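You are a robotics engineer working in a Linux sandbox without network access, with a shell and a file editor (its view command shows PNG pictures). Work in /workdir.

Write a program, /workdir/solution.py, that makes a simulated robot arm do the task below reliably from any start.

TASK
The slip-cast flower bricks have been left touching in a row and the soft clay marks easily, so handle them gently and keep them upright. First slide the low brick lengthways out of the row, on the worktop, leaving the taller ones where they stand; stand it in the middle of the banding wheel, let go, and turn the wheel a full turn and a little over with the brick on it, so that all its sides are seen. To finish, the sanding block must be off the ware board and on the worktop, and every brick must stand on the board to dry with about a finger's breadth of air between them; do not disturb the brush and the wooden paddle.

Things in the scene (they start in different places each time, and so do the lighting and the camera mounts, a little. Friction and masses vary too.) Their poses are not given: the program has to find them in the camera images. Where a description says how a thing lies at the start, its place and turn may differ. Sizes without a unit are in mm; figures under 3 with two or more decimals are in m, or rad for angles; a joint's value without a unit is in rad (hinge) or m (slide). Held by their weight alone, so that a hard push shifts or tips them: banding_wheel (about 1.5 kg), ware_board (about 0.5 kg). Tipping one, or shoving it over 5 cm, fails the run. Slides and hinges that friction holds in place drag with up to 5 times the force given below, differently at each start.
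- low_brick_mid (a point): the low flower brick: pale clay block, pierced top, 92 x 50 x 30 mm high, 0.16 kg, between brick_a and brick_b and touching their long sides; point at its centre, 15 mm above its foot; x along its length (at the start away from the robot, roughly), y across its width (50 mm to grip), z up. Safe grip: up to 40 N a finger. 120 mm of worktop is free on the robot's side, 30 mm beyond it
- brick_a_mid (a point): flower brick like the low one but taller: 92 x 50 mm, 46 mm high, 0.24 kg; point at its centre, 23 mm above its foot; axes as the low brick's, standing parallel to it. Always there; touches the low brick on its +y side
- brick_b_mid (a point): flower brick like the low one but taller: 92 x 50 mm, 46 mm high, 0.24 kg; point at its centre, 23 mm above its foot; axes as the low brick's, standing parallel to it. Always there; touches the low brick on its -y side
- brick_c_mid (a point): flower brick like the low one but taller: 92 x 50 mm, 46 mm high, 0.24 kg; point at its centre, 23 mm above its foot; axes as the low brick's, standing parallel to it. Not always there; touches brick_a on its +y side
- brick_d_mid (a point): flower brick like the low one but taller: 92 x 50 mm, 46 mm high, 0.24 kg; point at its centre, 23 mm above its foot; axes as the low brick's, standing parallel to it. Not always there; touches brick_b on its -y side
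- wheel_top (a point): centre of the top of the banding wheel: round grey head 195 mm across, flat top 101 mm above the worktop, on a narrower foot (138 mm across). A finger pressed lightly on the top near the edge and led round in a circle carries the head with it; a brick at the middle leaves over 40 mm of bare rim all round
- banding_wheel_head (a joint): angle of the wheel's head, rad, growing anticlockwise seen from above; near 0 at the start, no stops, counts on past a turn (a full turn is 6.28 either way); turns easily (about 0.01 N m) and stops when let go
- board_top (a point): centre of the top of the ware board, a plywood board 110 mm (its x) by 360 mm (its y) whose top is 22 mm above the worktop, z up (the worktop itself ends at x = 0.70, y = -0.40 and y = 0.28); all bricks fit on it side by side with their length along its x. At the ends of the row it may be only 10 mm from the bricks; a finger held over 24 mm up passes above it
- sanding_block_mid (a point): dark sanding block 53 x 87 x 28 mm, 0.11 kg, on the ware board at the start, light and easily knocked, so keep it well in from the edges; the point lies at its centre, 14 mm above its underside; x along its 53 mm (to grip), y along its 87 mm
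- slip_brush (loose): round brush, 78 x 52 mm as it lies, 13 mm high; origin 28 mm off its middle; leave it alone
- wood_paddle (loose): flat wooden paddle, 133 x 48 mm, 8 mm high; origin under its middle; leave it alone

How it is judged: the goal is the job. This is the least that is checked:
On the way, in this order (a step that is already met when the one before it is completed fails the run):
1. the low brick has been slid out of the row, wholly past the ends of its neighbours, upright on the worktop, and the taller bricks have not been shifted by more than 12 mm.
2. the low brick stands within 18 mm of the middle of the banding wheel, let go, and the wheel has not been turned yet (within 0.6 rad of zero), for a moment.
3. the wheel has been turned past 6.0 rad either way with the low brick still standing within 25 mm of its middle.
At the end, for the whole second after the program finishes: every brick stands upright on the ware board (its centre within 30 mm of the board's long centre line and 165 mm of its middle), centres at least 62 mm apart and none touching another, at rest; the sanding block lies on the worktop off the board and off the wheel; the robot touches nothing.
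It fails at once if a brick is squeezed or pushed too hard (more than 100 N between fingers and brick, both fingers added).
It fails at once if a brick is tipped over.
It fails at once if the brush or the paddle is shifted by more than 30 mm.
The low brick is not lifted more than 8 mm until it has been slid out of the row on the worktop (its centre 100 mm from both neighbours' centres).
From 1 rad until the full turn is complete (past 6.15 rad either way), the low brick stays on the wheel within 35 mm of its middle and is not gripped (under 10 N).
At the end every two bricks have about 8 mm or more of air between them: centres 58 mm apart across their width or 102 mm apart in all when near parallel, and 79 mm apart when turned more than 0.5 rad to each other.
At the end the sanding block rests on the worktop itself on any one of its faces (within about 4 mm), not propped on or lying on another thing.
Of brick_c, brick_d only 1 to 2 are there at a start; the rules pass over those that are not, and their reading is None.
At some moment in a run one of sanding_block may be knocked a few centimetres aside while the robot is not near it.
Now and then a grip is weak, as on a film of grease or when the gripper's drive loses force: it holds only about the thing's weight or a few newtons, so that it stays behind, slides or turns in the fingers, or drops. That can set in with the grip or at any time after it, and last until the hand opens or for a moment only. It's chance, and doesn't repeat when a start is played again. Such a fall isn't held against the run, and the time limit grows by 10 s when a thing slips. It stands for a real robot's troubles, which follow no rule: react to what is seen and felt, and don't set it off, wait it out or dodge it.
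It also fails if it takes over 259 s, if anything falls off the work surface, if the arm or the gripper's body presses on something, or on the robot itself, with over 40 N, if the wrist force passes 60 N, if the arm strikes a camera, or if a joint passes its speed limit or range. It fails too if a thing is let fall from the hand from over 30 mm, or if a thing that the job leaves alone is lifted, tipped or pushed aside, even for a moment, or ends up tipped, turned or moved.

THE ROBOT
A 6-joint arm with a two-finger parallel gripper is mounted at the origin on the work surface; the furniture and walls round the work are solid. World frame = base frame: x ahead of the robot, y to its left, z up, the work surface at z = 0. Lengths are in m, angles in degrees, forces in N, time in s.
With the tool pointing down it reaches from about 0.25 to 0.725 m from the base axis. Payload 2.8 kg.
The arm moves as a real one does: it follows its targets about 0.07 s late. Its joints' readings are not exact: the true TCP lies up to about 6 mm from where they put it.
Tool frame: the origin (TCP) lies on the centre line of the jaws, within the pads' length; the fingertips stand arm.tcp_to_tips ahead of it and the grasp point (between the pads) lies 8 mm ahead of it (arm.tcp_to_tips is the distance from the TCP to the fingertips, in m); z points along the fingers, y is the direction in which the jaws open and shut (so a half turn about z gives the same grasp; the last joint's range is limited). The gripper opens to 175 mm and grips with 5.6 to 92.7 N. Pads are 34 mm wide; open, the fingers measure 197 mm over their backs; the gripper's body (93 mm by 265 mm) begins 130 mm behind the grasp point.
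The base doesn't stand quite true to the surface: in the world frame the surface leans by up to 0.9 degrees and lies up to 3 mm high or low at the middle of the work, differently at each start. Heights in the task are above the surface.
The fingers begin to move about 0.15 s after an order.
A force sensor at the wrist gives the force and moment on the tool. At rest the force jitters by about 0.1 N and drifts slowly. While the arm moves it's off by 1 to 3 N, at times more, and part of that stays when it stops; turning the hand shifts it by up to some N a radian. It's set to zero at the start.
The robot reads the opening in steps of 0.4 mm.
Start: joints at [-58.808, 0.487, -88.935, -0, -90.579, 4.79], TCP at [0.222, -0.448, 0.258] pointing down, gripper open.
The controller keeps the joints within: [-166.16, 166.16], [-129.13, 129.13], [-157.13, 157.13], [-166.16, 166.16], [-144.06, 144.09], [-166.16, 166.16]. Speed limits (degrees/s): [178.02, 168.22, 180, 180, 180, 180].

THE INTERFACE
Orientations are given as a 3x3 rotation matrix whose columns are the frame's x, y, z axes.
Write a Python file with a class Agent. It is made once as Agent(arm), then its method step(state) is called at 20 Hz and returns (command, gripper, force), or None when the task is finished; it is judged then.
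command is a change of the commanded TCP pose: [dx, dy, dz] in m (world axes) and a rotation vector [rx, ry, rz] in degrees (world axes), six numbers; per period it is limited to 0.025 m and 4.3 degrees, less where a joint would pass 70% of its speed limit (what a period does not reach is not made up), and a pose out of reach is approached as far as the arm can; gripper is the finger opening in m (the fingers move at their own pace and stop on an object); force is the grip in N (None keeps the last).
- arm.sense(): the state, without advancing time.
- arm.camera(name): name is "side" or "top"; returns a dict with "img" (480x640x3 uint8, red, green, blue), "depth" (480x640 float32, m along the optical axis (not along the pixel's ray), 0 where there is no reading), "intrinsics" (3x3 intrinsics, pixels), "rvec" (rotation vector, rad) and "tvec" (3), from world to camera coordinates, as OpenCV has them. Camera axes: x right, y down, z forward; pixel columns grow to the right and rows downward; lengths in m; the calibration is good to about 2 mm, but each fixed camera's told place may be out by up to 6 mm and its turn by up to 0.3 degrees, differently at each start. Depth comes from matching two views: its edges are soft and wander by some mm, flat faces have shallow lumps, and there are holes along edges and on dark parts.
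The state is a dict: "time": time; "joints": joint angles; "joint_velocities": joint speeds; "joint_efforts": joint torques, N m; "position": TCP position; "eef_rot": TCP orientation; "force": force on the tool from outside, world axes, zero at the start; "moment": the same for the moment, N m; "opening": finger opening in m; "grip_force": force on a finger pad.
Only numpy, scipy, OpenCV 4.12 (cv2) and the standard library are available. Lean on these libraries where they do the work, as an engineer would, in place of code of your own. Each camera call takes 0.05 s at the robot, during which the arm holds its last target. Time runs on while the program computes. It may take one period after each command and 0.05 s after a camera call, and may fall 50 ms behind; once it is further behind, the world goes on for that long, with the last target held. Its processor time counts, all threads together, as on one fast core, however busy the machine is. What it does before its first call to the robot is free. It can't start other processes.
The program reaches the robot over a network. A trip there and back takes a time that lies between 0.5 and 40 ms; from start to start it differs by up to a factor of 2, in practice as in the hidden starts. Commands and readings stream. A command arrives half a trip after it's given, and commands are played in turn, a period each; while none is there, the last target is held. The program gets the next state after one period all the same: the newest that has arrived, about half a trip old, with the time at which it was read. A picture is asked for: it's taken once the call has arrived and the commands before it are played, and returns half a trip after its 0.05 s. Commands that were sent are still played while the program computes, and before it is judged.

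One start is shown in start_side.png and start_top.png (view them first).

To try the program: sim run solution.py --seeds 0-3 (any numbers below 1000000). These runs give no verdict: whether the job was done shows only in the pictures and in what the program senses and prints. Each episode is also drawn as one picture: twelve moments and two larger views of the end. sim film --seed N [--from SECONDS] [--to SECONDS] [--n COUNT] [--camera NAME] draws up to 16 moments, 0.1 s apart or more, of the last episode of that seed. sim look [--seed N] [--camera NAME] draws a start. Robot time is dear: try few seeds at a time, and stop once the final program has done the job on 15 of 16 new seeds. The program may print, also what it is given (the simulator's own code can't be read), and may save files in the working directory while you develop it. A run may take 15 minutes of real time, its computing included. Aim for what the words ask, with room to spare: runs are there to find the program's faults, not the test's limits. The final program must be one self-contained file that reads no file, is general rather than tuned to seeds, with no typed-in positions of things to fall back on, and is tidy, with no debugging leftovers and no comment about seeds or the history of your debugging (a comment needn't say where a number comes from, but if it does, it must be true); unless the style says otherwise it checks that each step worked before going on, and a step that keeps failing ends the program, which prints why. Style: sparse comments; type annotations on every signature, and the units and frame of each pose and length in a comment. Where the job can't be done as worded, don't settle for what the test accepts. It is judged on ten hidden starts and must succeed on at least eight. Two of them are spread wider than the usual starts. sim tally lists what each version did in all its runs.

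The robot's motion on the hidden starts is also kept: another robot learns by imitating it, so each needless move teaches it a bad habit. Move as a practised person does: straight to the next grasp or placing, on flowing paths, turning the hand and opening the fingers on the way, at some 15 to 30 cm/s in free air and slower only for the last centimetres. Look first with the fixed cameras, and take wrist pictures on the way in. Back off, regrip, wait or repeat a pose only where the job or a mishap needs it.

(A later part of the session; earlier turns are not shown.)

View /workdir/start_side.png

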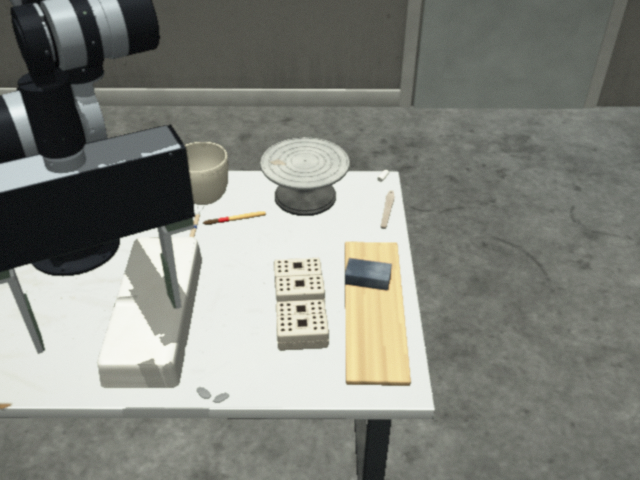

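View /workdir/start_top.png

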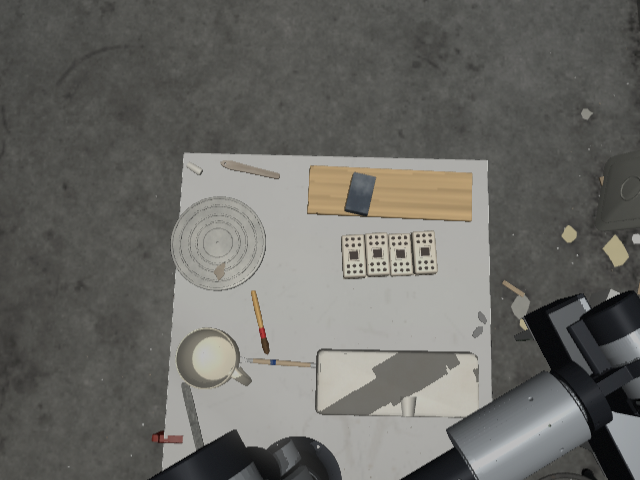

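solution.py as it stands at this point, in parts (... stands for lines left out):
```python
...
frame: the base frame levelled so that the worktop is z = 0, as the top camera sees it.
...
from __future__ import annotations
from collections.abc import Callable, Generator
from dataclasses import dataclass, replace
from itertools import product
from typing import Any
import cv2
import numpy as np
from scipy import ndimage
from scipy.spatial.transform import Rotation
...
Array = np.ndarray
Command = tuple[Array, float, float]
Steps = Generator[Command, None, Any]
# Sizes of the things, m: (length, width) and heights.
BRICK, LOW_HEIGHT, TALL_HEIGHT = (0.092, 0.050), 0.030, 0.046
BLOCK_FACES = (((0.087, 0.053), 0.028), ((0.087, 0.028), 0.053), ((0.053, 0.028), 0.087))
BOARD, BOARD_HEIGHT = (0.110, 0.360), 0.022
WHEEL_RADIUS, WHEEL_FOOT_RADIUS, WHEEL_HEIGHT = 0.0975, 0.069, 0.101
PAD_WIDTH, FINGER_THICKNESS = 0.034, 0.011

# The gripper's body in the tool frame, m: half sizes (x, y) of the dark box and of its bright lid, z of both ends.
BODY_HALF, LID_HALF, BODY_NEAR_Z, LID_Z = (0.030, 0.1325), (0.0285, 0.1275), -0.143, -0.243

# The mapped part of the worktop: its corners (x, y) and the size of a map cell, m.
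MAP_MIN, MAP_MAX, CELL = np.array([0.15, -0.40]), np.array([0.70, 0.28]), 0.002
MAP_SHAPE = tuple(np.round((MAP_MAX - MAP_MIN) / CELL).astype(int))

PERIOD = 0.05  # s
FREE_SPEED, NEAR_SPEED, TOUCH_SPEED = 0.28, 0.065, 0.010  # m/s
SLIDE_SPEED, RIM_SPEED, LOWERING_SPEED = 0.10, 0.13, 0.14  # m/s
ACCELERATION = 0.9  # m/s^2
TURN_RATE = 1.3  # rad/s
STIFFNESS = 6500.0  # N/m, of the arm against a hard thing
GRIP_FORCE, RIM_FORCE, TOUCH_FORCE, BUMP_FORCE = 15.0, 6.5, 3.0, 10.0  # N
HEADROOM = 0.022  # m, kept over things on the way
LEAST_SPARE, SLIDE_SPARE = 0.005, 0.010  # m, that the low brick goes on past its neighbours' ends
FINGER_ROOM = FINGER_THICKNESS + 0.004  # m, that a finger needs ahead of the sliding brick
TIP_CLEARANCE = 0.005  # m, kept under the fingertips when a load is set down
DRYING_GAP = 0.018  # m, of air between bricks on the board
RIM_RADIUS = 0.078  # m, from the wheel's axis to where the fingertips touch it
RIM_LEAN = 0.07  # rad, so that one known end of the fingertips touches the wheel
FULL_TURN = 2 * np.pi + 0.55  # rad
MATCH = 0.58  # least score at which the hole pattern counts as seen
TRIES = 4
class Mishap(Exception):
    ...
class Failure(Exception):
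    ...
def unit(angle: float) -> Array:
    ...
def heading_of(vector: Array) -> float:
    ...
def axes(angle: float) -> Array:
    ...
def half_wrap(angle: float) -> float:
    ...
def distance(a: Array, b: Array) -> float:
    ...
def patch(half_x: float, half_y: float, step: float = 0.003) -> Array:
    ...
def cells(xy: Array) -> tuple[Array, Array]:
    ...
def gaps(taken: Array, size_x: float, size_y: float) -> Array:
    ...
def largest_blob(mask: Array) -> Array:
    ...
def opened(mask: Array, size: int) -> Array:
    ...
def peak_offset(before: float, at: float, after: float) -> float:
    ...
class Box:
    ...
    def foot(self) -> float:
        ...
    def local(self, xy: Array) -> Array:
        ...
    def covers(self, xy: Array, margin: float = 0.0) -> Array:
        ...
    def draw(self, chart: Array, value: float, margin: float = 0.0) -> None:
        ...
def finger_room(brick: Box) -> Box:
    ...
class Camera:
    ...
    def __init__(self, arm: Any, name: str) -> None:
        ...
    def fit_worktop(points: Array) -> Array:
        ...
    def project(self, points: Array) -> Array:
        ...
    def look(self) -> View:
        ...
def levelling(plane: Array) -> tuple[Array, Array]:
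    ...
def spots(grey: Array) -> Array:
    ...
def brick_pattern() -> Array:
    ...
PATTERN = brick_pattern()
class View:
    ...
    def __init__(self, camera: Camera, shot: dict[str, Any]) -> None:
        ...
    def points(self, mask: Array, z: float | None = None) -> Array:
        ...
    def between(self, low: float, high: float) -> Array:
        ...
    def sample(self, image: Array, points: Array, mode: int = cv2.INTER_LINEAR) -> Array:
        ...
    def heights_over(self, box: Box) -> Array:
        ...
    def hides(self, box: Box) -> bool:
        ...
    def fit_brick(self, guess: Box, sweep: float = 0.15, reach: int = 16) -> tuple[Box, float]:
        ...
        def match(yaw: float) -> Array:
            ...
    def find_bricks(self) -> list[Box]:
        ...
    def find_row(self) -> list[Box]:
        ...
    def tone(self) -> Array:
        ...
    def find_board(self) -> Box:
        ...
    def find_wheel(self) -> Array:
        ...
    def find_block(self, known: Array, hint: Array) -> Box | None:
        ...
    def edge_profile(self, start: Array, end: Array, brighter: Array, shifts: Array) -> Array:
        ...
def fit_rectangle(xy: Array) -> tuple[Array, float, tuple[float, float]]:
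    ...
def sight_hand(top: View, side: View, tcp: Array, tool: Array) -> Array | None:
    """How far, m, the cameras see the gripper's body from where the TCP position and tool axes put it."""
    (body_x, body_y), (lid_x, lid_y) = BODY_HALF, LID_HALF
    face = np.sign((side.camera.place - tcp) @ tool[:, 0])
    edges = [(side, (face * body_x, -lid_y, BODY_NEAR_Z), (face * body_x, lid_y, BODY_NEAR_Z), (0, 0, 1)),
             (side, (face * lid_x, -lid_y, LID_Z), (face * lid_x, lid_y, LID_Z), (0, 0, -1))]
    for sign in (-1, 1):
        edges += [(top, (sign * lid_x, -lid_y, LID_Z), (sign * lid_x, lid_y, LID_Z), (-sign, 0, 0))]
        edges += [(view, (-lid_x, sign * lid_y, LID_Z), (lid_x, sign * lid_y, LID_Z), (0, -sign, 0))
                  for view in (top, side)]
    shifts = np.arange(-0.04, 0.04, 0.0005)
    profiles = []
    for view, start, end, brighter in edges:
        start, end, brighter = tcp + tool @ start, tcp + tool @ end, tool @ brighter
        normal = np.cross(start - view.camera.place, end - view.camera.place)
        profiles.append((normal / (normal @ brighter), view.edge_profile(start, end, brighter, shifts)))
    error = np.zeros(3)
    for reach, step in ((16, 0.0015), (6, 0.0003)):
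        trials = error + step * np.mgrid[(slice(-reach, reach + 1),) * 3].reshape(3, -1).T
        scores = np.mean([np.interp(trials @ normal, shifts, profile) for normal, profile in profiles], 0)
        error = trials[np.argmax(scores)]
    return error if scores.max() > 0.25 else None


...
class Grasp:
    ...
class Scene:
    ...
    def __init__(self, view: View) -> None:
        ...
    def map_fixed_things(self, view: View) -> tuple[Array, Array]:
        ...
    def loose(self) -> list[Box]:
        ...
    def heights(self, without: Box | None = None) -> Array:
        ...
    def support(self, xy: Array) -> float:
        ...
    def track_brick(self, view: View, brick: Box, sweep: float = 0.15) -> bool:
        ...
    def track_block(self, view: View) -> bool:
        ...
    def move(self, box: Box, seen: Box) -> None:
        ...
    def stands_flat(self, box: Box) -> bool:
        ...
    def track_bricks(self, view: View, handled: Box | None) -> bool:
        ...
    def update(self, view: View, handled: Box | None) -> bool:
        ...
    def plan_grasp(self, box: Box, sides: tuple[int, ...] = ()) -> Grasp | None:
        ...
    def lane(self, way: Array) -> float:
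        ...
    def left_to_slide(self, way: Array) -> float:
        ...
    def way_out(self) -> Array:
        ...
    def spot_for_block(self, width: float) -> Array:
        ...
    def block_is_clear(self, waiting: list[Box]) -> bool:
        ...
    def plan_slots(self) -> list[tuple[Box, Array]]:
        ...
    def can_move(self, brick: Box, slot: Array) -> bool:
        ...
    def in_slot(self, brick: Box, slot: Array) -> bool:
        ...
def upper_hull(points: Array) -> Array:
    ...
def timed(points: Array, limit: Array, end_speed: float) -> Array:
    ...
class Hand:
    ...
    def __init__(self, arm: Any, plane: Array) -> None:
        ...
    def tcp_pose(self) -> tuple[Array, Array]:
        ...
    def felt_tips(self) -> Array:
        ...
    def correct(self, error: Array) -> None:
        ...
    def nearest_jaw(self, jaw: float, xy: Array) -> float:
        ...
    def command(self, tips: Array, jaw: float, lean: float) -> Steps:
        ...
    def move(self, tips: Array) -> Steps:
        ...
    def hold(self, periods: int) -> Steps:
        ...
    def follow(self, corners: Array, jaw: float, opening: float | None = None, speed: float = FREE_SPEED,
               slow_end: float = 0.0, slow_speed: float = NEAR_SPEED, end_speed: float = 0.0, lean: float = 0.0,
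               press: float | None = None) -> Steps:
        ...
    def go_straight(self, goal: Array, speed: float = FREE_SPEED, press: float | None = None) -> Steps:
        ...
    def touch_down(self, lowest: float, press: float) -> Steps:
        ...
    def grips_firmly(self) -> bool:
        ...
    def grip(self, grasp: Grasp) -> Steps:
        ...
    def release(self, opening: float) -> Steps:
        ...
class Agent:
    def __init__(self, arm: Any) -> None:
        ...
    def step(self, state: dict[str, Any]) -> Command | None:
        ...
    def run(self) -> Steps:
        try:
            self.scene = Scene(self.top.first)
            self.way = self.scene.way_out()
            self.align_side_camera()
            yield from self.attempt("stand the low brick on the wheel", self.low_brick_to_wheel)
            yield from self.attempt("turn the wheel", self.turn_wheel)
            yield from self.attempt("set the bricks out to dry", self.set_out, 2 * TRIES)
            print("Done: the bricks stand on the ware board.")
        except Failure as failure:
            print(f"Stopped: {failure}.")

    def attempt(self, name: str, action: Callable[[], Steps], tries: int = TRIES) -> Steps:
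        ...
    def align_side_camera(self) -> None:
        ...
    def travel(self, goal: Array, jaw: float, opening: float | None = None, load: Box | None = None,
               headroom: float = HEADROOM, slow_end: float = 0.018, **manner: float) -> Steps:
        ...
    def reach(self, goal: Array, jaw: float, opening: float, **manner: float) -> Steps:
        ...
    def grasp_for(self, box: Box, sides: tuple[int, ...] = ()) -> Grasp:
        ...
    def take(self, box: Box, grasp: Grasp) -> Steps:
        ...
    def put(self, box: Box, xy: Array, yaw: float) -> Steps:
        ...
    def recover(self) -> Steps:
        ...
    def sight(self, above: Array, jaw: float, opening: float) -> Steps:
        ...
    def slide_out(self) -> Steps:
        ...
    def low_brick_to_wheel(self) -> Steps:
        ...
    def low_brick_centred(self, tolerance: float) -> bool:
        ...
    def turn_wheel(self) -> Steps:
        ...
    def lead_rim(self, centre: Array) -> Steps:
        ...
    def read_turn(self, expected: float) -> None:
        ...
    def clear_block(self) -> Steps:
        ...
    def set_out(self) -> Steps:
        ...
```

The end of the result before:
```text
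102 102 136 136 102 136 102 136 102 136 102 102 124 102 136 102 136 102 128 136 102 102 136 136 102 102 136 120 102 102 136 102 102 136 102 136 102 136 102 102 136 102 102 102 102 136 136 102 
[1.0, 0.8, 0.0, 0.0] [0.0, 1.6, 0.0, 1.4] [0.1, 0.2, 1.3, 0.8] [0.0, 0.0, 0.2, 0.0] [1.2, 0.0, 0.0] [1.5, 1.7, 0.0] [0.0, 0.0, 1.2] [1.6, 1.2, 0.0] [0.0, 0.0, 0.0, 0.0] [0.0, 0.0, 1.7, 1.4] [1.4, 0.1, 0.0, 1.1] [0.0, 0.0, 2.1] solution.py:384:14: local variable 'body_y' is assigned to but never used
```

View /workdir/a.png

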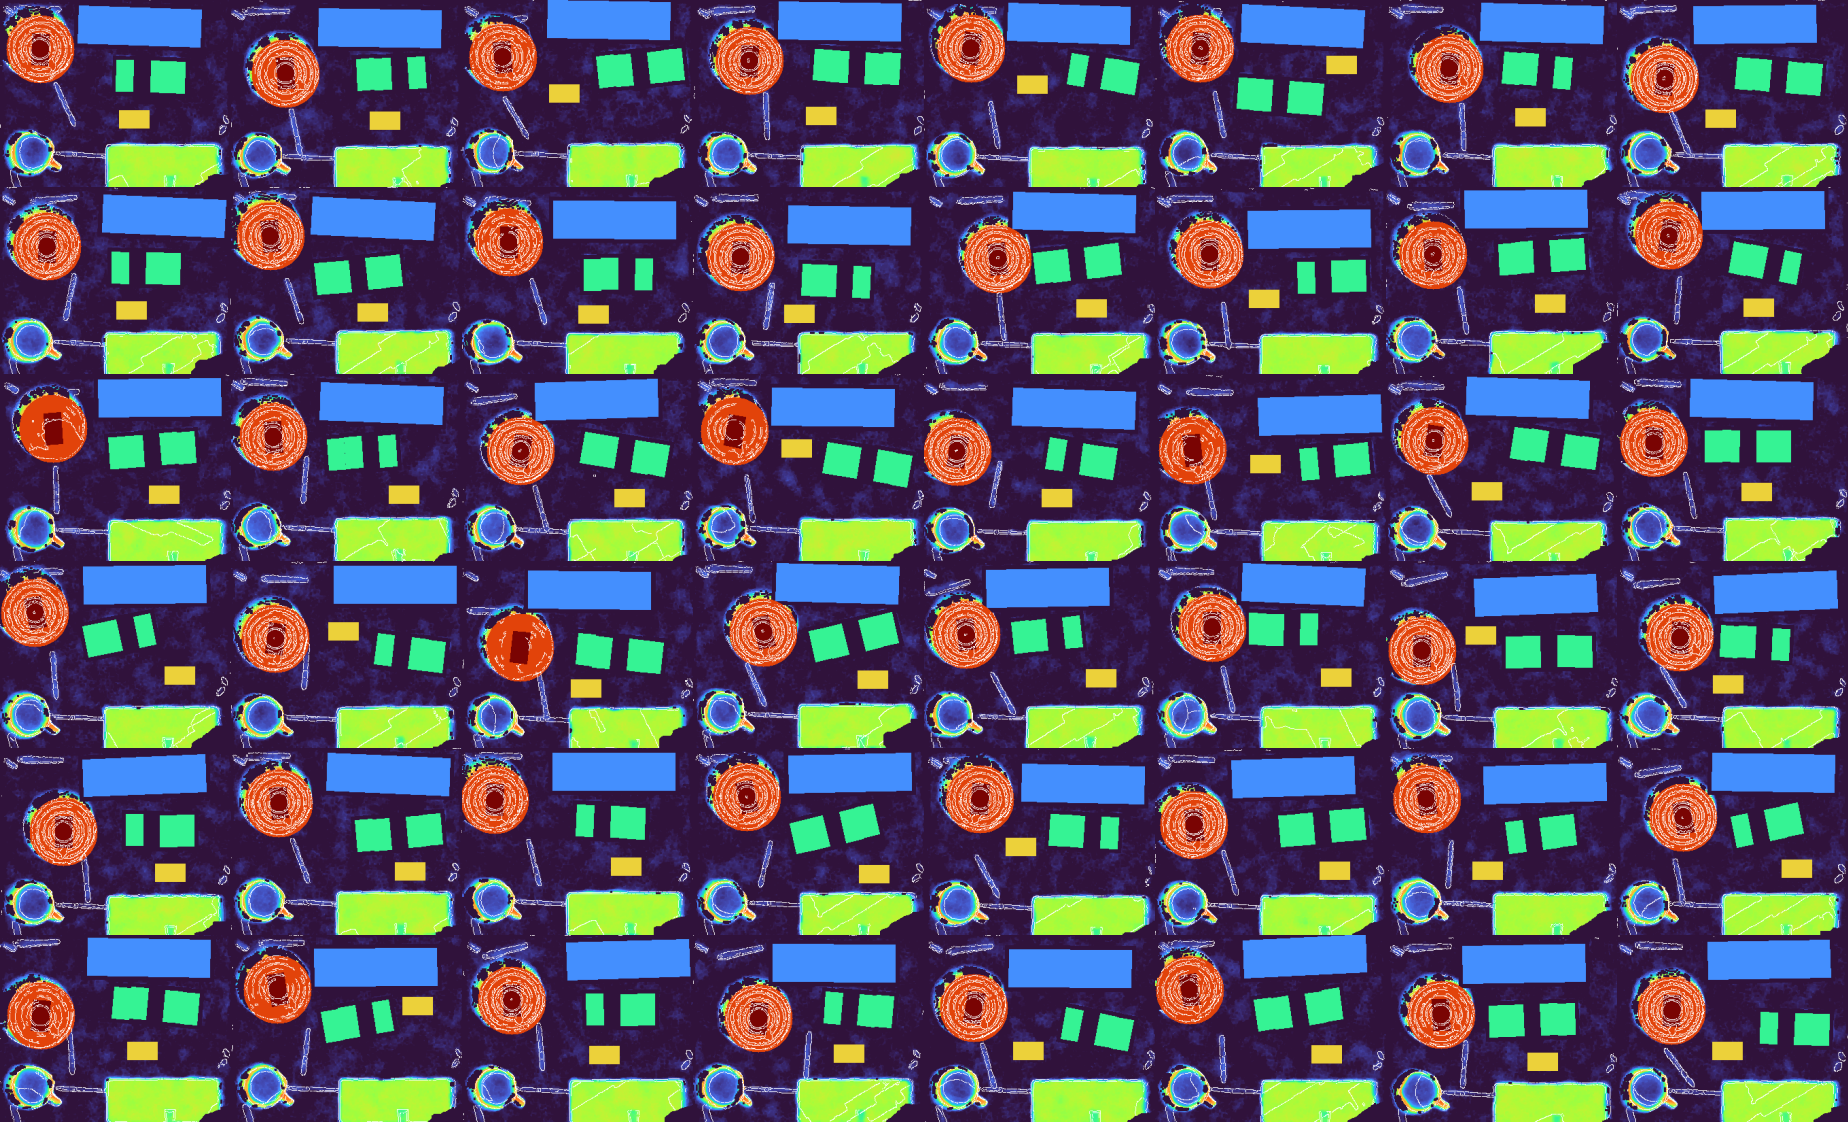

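```bash
cd /workdir; python3 - <<'E'
exec(open('ed.py').read())
sect("# The gripper's body in","\n# The mapped",'''# The gripper's body in the tool frame, m: a dark box from z = BODY_NEAR_Z back to a bright lid at z = LID_Z.
BODY_NEAR_Z, LID_Z = -0.143, -0.243
BODY_HALF_X, LID_HALF = 0.030, (0.0285, 0.1275)
''')
rep("(body_x, body_y), (lid_x, lid_y) = BODY_HALF, LID_HALF","body_x, (lid_x, lid_y) = BODY_HALF_X, LID_HALF")
rep('print("Done: the bricks stand on the ware board.")','print(f"Done: the wheel was turned {np.degrees(self.turned):.0f} degrees and the bricks are on the board.")')
save()
E
python3 -m pyflakes solution.py; awk 'length>120{print FILENAME": "FNR}' solution.py; sim run solution.py --seeds 2000-2015 | tee final.txt
```

```text
seed 2000: ran (56.03 s, 0.33 s of it while the program computed)
  peaks (forces smoothed over 0.04 s; joint_speed as a share of its limit): {'wrist_N': 14.06, 'joint_speed': 0.56}
  printed:
    39.7 s, trying to set the bricks out to dry: the load slipped out of the fingers.
    Done: the wheel was turned 386 degrees and the bricks are on the board.
seed 2001: ran (47.63 s, 0.3 s of it while the program computed)
  peaks (forces smoothed over 0.04 s; joint_speed as a share of its limit): {'wrist_N': 16.77, 'joint_speed': 0.47}
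  printed:
    Done: the wheel was turned 381 degrees and the bricks are on the board.
seed 2002: ran (51.58 s, 0.28 s of it while the program computed)
  peaks (forces smoothed over 0.04 s; joint_speed as a share of its limit): {'wrist_N': 20.49, 'joint_speed': 0.51}
  printed:
    18.5 s, trying to set the bricks out to dry: the grip has gone weak.
    Done: the wheel was turned 385 degrees and the bricks are on the board.
seed 2003: ran (53.18 s, 0.31 s of it while the program computed)
  peaks (forces smoothed over 0.04 s; joint_speed as a share of its limit): {'wrist_N': 14.39, 'joint_speed': 0.37}
  printed:
    34.1 s, trying to set the bricks out to dry: the grip has gone weak.
    Done: the wheel was turned 389 degrees and the bricks are on the board.
seed 2004: ran (49.18 s, 0.32 s of it while the program computed)
  peaks (forces smoothed over 0.04 s; joint_speed as a share of its limit): {'wrist_N': 20.92, 'joint_speed': 0.51}
  printed:
    42.5 s, trying to set the bricks out to dry: the load slipped out of the fingers.
    Done: the wheel was turned 379 degrees and the bricks are on the board.
seed 2005: ran (41.71 s, 0.34 s of it while the program computed)
  peaks (forces smoothed over 0.04 s; joint_speed as a share of its limit): {'wrist_N': 14.01, 'joint_speed': 0.51}
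  printed:
    Done: the wheel was turned 395 degrees and the bricks are on the board.
seed 2006: ran (44.72 s, 0.41 s of it while the program computed)
  peaks (forces smoothed over 0.04 s; joint_speed as a share of its limit): {'wrist_N': 16.2, 'joint_speed': 0.52}
  printed:
    Done: the wheel was turned 393 degrees and the bricks are on the board.
seed 2007: ran (42.33 s, 0.56 s of it while the program computed)
  peaks (forces smoothed over 0.04 s; joint_speed as a share of its limit): {'wrist_N': 13.73, 'joint_speed': 0.49}
  printed:
    Done: the wheel was turned 395 degrees and the bricks are on the board.
seed 2008: ran (52.83 s, 0.28 s of it while the program computed)
  peaks (forces smoothed over 0.04 s; joint_speed as a share of its limit): {'wrist_N': 21.34, 'joint_speed': 0.49}
  printed:
    Done: the wheel was turned 384 degrees and the bricks are on the board.
seed 2009: ran (49.51 s, 0.37 s of it while the program computed)
  peaks (forces smoothed over 0.04 s; joint_speed as a share of its limit): {'wrist_N': 17.27, 'joint_speed': 0.53}
  printed:
    Done: the wheel was turned 389 degrees and the bricks are on the board.
seed 2010: ran (46.22 s, 0.34 s of it while the program computed)
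  peaks (forces smoothed over 0.04 s; joint_speed as a share of its limit): {'wrist_N': 14.97, 'joint_speed': 0.46}
  printed:
    Done: the wheel was turned 392 degrees and the bricks are on the board.
seed 2011: ran (46.16 s, 0.36 s of it while the program computed)
  peaks (forces smoothed over 0.04 s; joint_speed as a share of its limit): {'wrist_N': 20.04, 'joint_speed': 0.32}
  printed:
    Done: the wheel was turned 383 degrees and the bricks are on the board.
seed 2012: ran (46.9 s, 0.27 s of it while the program computed)
  peaks (forces smoothed over 0.04 s; joint_speed as a share of its limit): {'wrist_N': 14.13, 'joint_speed': 0.54}
  printed:
    Done: the wheel was turned 384 degrees and the bricks are on the board.
seed 2013: ran (44.18 s, 0.68 s of it while the program computed)
  peaks (forces smoothed over 0.04 s; joint_speed as a share of its limit): {'wrist_N': 16.82, 'joint_speed': 0.52}
  printed:
    41.4 s, trying to set the bricks out to dry: a brick is not where it should be.
    Done: the wheel was turned 386 degrees and the bricks are on the board.
seed 2014: ran (42.58 s, 0.4 s of it while the program computed)
  peaks (forces smoothed over 0.04 s; joint_speed as a share of its limit): {'wrist_N': 14.63, 'joint_speed': 0.52}
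  printed:
    Done: the wheel was turned 393 degrees and the bricks are on the board.
seed 2015: ran (51.75 s, 0.43 s of it while the program computed)
  peaks (forces smoothed over 0.04 s; joint_speed as a share of its limit): {'wrist_N': 14.8, 'joint_speed': 0.52}
  printed:
    18.6 s, trying to set the bricks out to dry: the grip has gone weak.
    Done: the wheel was turned 385 degrees and the bricks are on the board.
seed 2000 drawn, picture: /workdir/pics/film_110_2000.png
seed 2001 drawn, picture: /workdir/pics/film_110_2001.png
seed 2002 drawn, picture: /workdir/pics/film_110_2002.png
seed 2003 drawn, picture: /workdir/pics/film_110_2003.png
seed 2004 drawn, picture: /workdir/pics/film_110_2004.png
seed 2005 drawn, picture: /workdir/pics/film_110_2005.png
seed 2006 drawn, picture: /workdir/pics/film_110_2006.png
seed 2007 drawn, picture: /workdir/pics/film_110_2007.png
seed 2008 drawn, picture: /workdir/pics/film_110_2008.png
seed 2009 drawn, picture: /workdir/pics/film_110_2009.png
seed 2010 drawn, picture: /workdir/pics/film_110_2010.png
seed 2011 drawn, picture: /workdir/pics/film_110_2011.png
seed 2012 drawn, picture: /workdir/pics/film_110_2012.png
seed 2013 drawn, picture: /workdir/pics/film_110_2013.png
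seed 2014 drawn, picture: /workdir/pics/film_110_2014.png
seed 2015 drawn, picture: /workdir/pics/film_110_2015.png
16 run
```

```bash
cd /workdir; python3 - <<'E'
import cv2,numpy as np
T=[];Sd=[]
for s in range(2000,2016):
    im=cv2.imread(f'pics/film_110_{s}.png');a=im[790:1030,130:490].copy();b=im[780:1080,760:1060].copy()
    a=cv2.resize(a,None,fx=1.3,fy=1.3,interpolation=2);b=cv2.resize(b,None,fx=1.5,fy=1.5,interpolation=2)
    for x in(a,b):cv2.putText(x,str(s),(2,16),0,.6,(0,255,255),2)
    T.append(a);Sd.append(b)
for n,l in(('a',T),('b',Sd)):cv2.imwrite(n+'.png',np.vstack([np.hstack(l[k*4:k*4+4]) for k in range(4)]))
E
sim tally | tail -8; sed -n 1,62p solution.py
```

View /workdir/a.png

View /workdir/b.png

View /workdir/pics/film_110_2013.png

```text
version 5, dbg.py: 3 runs, on seeds 0-2; peak wrist force 20 N, highest fall 0 mm, largest shift of a thing to be left alone 0 mm
version 6, dbg.py: 4 runs, on seeds 3-6; peak wrist force 46 N, highest fall 0 mm, largest shift of a thing to be left alone 0 mm
version 7, cap.py: 40 runs, on seeds 12-51; peak wrist force 0 N, highest fall 0 mm, largest shift of a thing to be left alone 0 mm
version 8, dbg.py: 6 runs, on seeds 5,16,20,23,33,48; peak wrist force 20 N, highest fall 1 mm, largest shift of a thing to be left alone 0 mm
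version 9, dbg2.py: 6 runs, on seeds 13,19-20,27,31,39; peak wrist force 65 N, highest fall 53 mm, largest shift of a thing to be left alone 0 mm
version 10, dbg2.py: 6 runs, on seeds 13,20,31,39,41,44; peak wrist force 66 N, highest fall 799 mm, largest shift of a thing to be left alone 0 mm
version 11, dbg.py: 12 runs, on seeds 100-111; peak wrist force 28 N, highest fall 0 mm, largest shift of a thing to be left alone 0 mm
version 12, solution.py as it stands: 16 runs, on seeds 2000-2015; peak wrist force 21 N, highest fall 0 mm, largest shift of a thing to be left alone 0 mm
"""Slide the low flower brick out of its row, show it on the banding wheel, and set all bricks out to dry.

Lengths are in m, angles in rad, forces in N, times in s. Unless marked otherwise, poses are in the worktop
frame: the base frame levelled so that the worktop is z = 0, as the top camera sees it.
"""
from __future__ import annotations

from collections.abc import Callable, Generator
from dataclasses import dataclass, replace
from itertools import product
from typing import Any

import cv2
import numpy as np
from scipy import ndimage
from scipy.spatial.transform import Rotation

cv2.setNumThreads(1)

Array = np.ndarray
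Command = tuple[Array, float, float]
Steps = Generator[Command, None, Any]

# Sizes of the things, m: (length, width) and heights.
BRICK, LOW_HEIGHT, TALL_HEIGHT = (0.092, 0.050), 0.030, 0.046
BLOCK_FACES = (((0.087, 0.053), 0.028), ((0.087, 0.028), 0.053), ((0.053, 0.028), 0.087))
BOARD, BOARD_HEIGHT = (0.110, 0.360), 0.022
WHEEL_RADIUS, WHEEL_FOOT_RADIUS, WHEEL_HEIGHT = 0.0975, 0.069, 0.101
PAD_WIDTH, FINGER_THICKNESS = 0.034, 0.011

# The gripper's body in the tool frame, m: a dark box from z = BODY_NEAR_Z back to a bright lid at z = LID_Z.
BODY_NEAR_Z, LID_Z = -0.143, -0.243
BODY_HALF_X, LID_HALF = 0.030, (0.0285, 0.1275)

# The mapped part of the worktop: its corners (x, y) and the size of a map cell, m.
MAP_MIN, MAP_MAX, CELL = np.array([0.15, -0.40]), np.array([0.70, 0.28]), 0.002
MAP_SHAPE = tuple(np.round((MAP_MAX - MAP_MIN) / CELL).astype(int))

PERIOD = 0.05  # s
FREE_SPEED, NEAR_SPEED, TOUCH_SPEED = 0.28, 0.065, 0.010  # m/s
SLIDE_SPEED, RIM_SPEED, LOWERING_SPEED = 0.10, 0.13, 0.14  # m/s
ACCELERATION = 0.9  # m/s^2
TURN_RATE = 1.3  # rad/s
STIFFNESS = 6500.0  # N/m, of the arm against a hard thing
GRIP_FORCE, RIM_FORCE, TOUCH_FORCE, BUMP_FORCE = 15.0, 6.5, 3.0, 10.0  # N
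HEADROOM = 0.022  # m, kept over things on the way
LEAST_SPARE, SLIDE_SPARE = 0.005, 0.010  # m, that the low brick goes on past its neighbours' ends
FINGER_ROOM = FINGER_THICKNESS + 0.004  # m, that a finger needs ahead of the sliding brick
TIP_CLEARANCE = 0.005  # m, kept under the fingertips when a load is set down
DRYING_GAP = 0.018  # m, of air between bricks on the board
RIM_RADIUS = 0.078  # m, from the wheel's axis to where the fingertips touch it
RIM_LEAN = 0.07  # rad, so that one known end of the fingertips touches the wheel
FULL_TURN = 2 * np.pi + 0.55  # rad
MATCH = 0.58  # least score at which the hole pattern counts as seen
TRIES = 4


class Mishap(Exception):
    """A step went wrong and may be tried again."""


class Failure(Exception):
```

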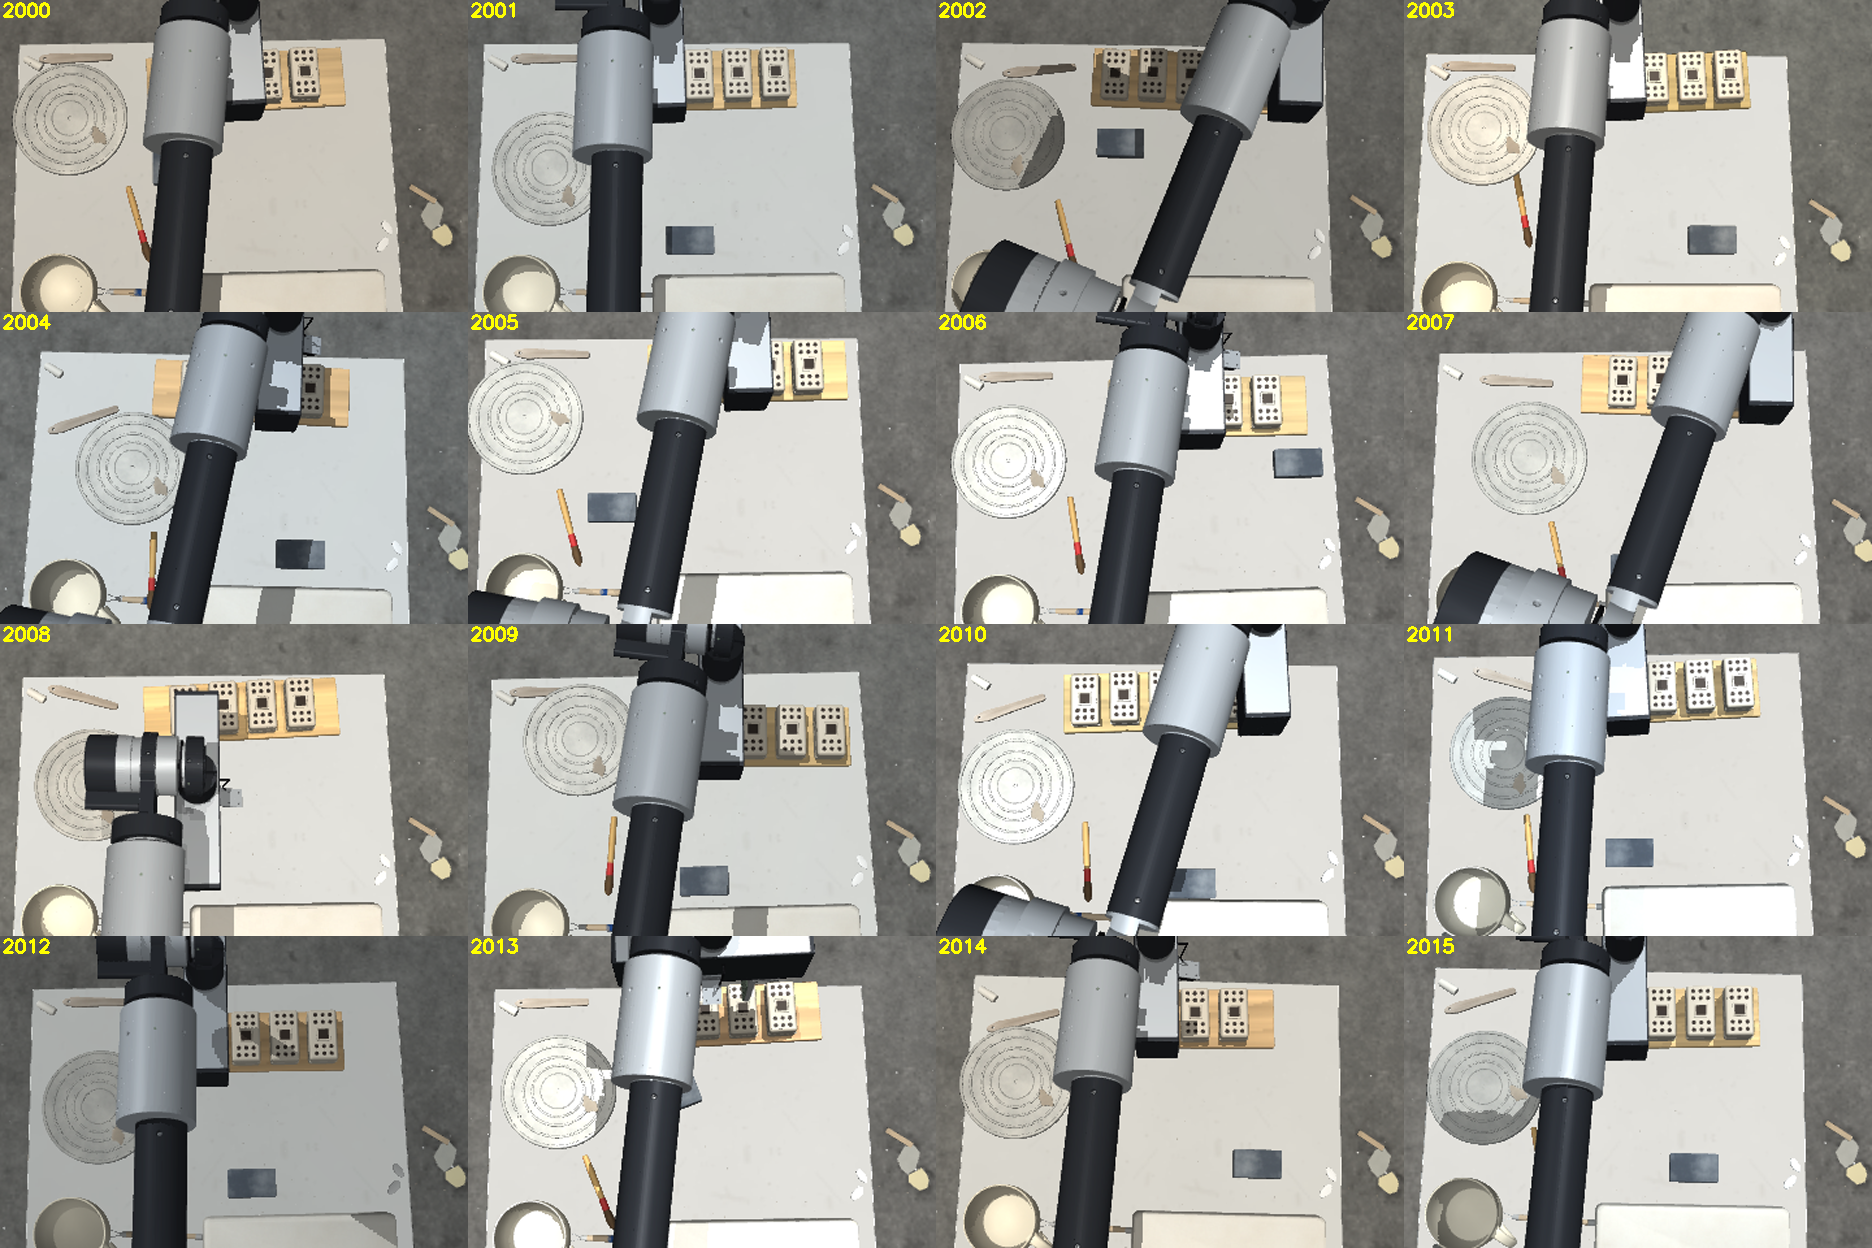

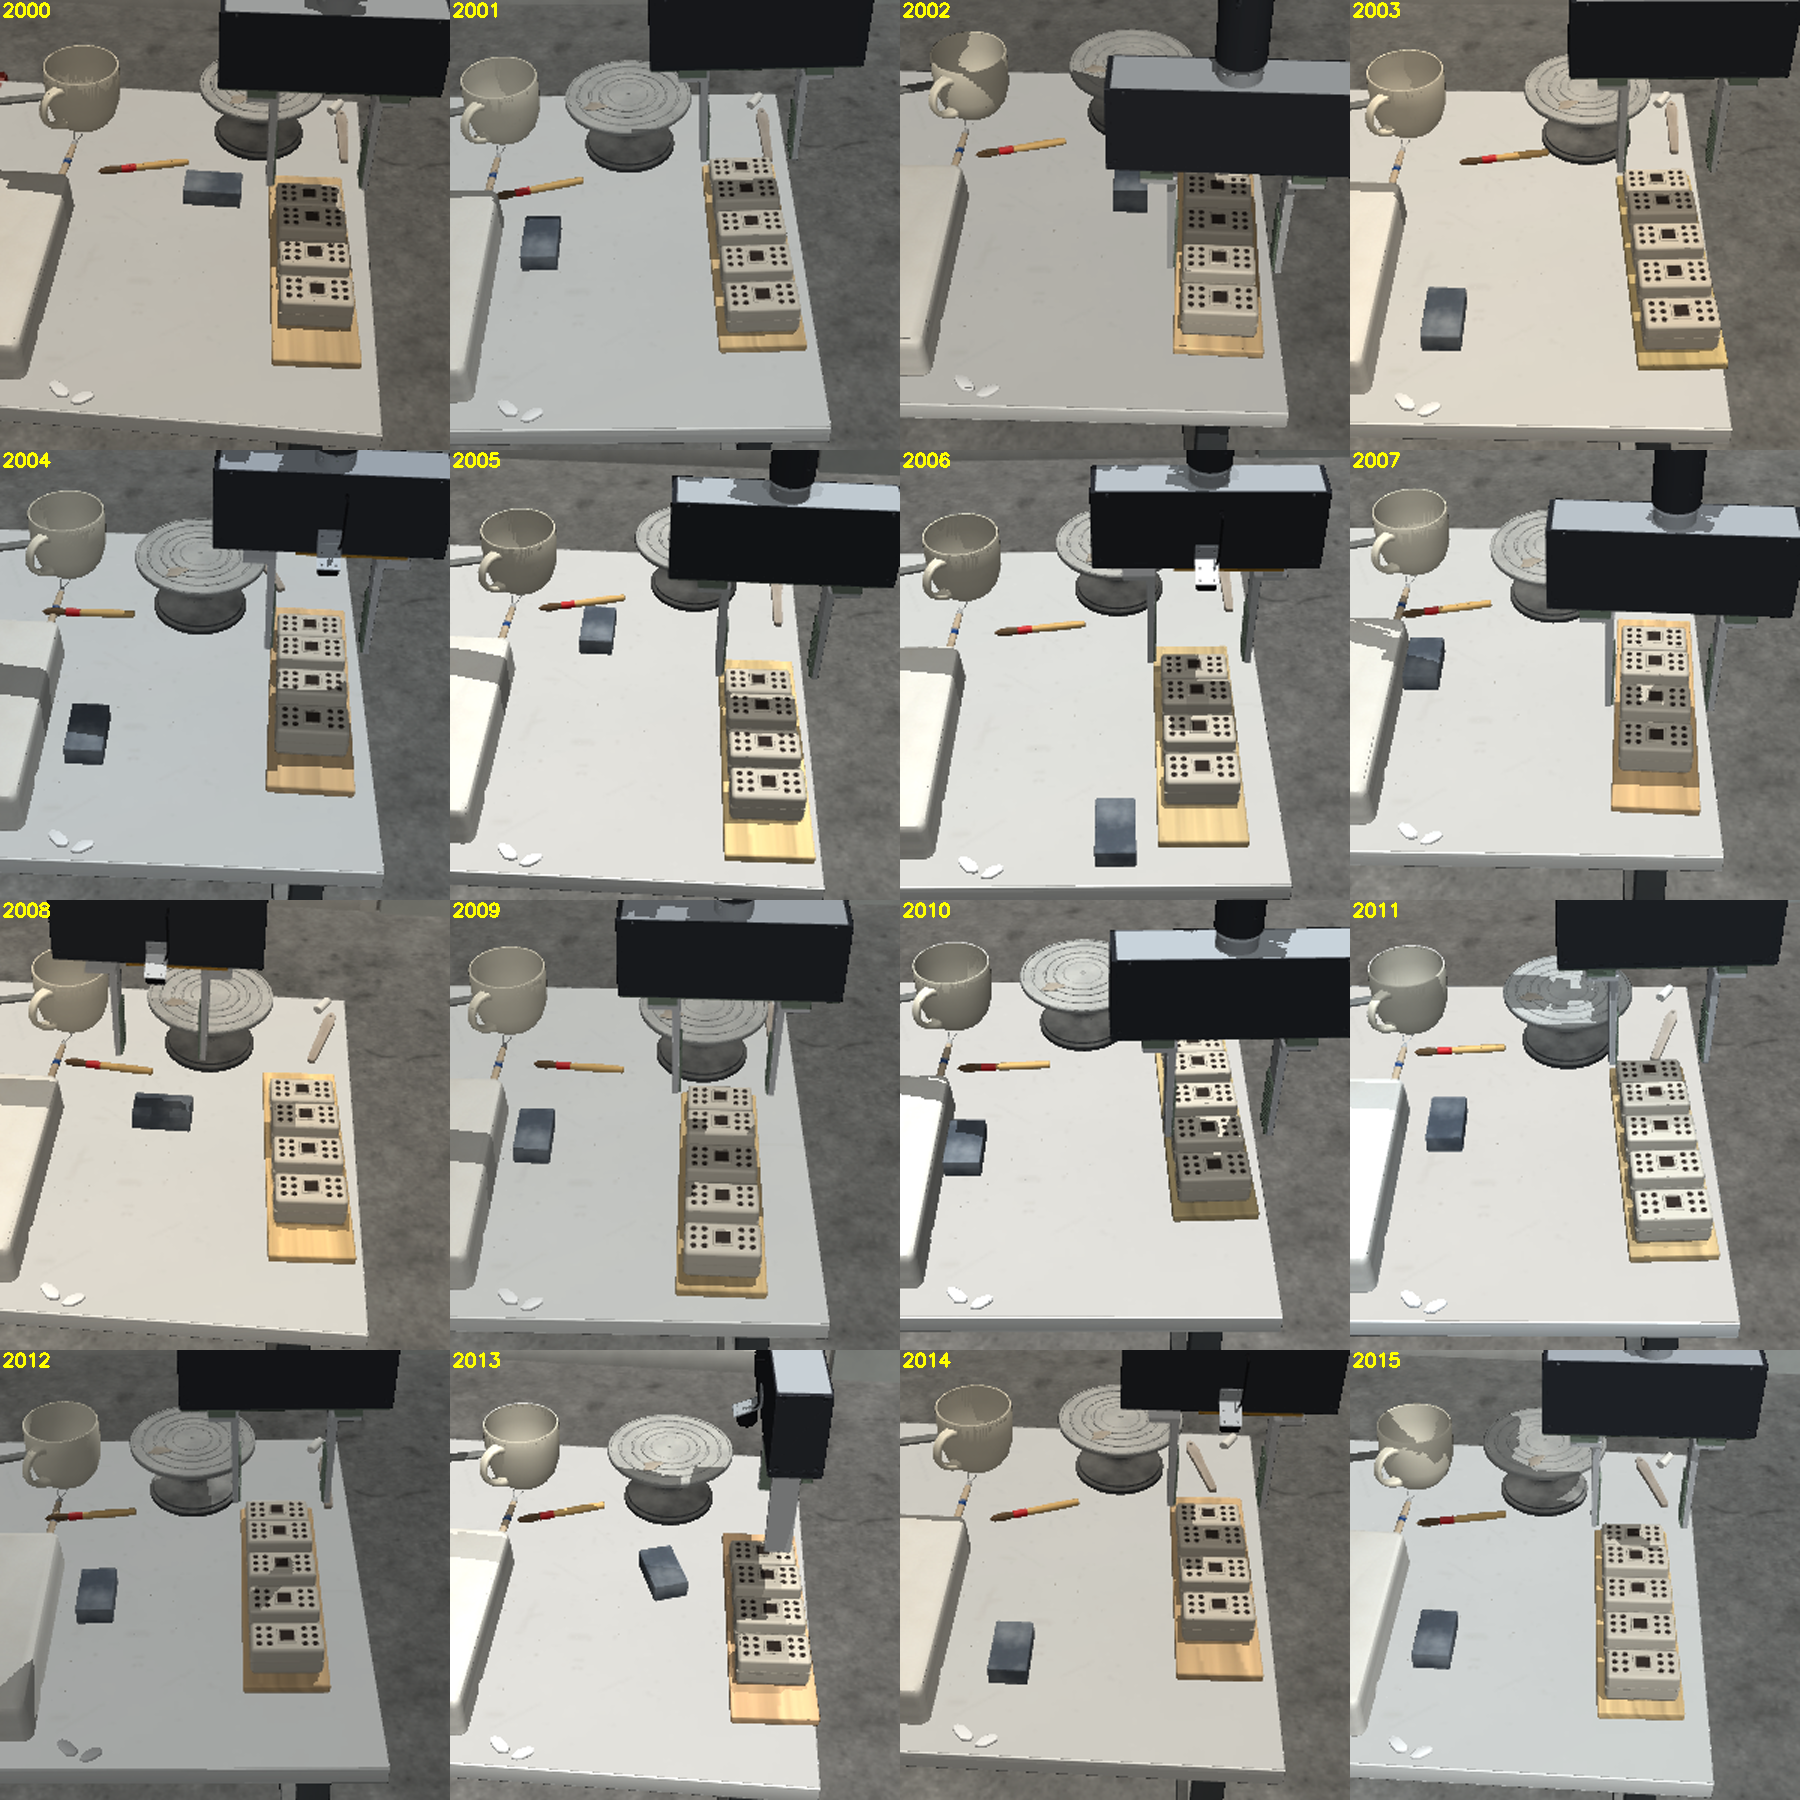

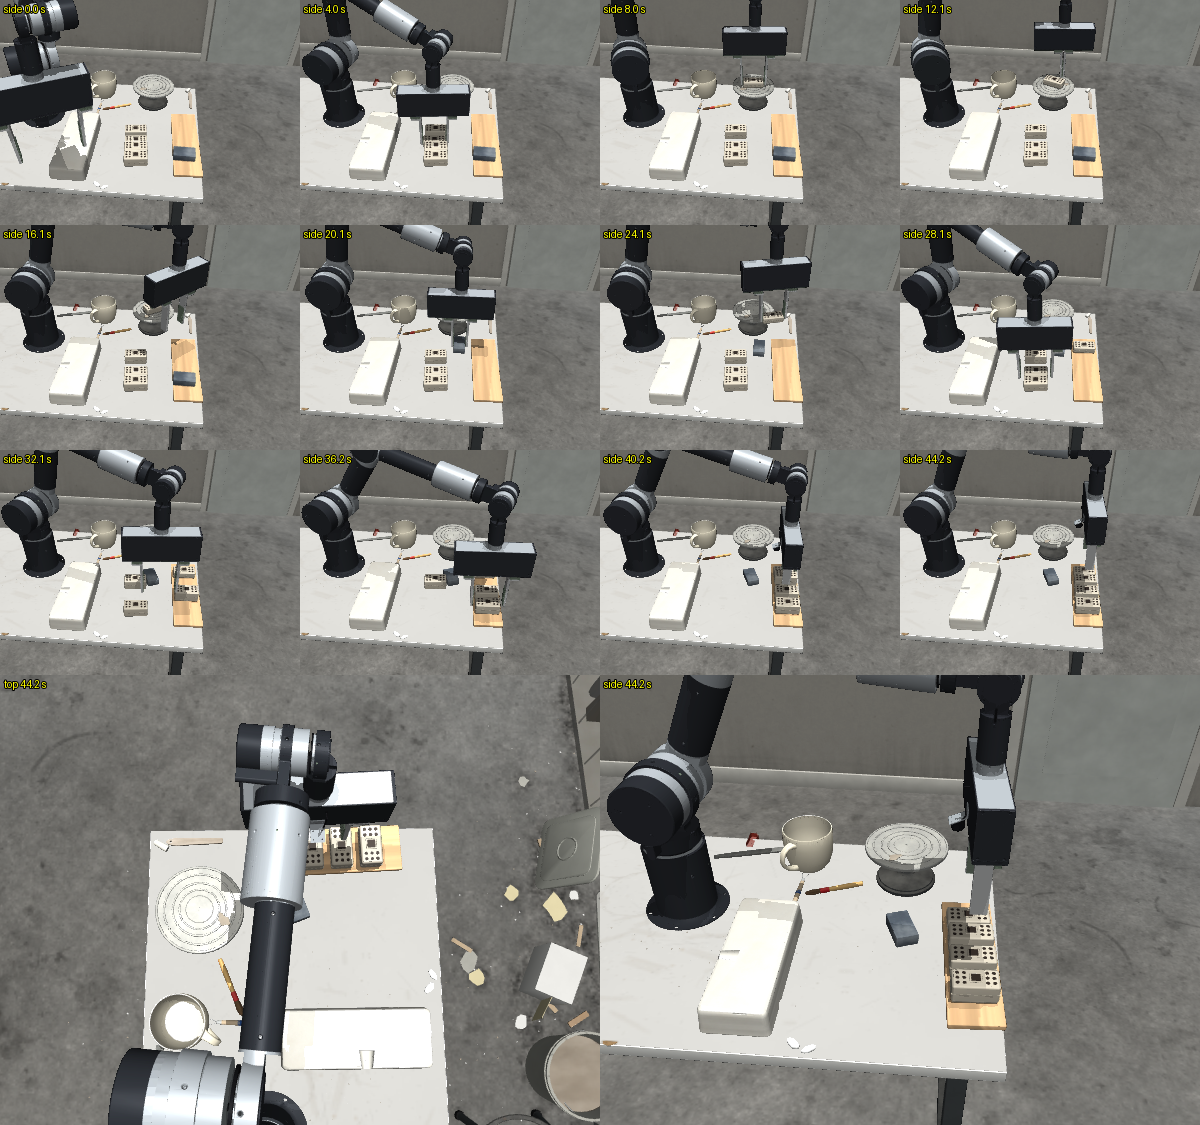

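```bash
cd /workdir; rm -rf data logs __pycache__ a.png b.png cap.py caps.txt dbg.py dbg2.py drop.py ed.py final.txt off.py patches.pkl pl.py probe.py probe.pkl sol_dbg.py t.py t[2-7].py tail.py v.py v[2-4].py; ls; sim tally | tail -1
```

```text
pics
solution.py
start_side.png
start_top.png
version 12, solution.py as it stands: 16 runs, on seeds 2000-2015; peak wrist force 21 N, highest fall 0 mm, largest shift of a thing to be left alone 0 mm
```

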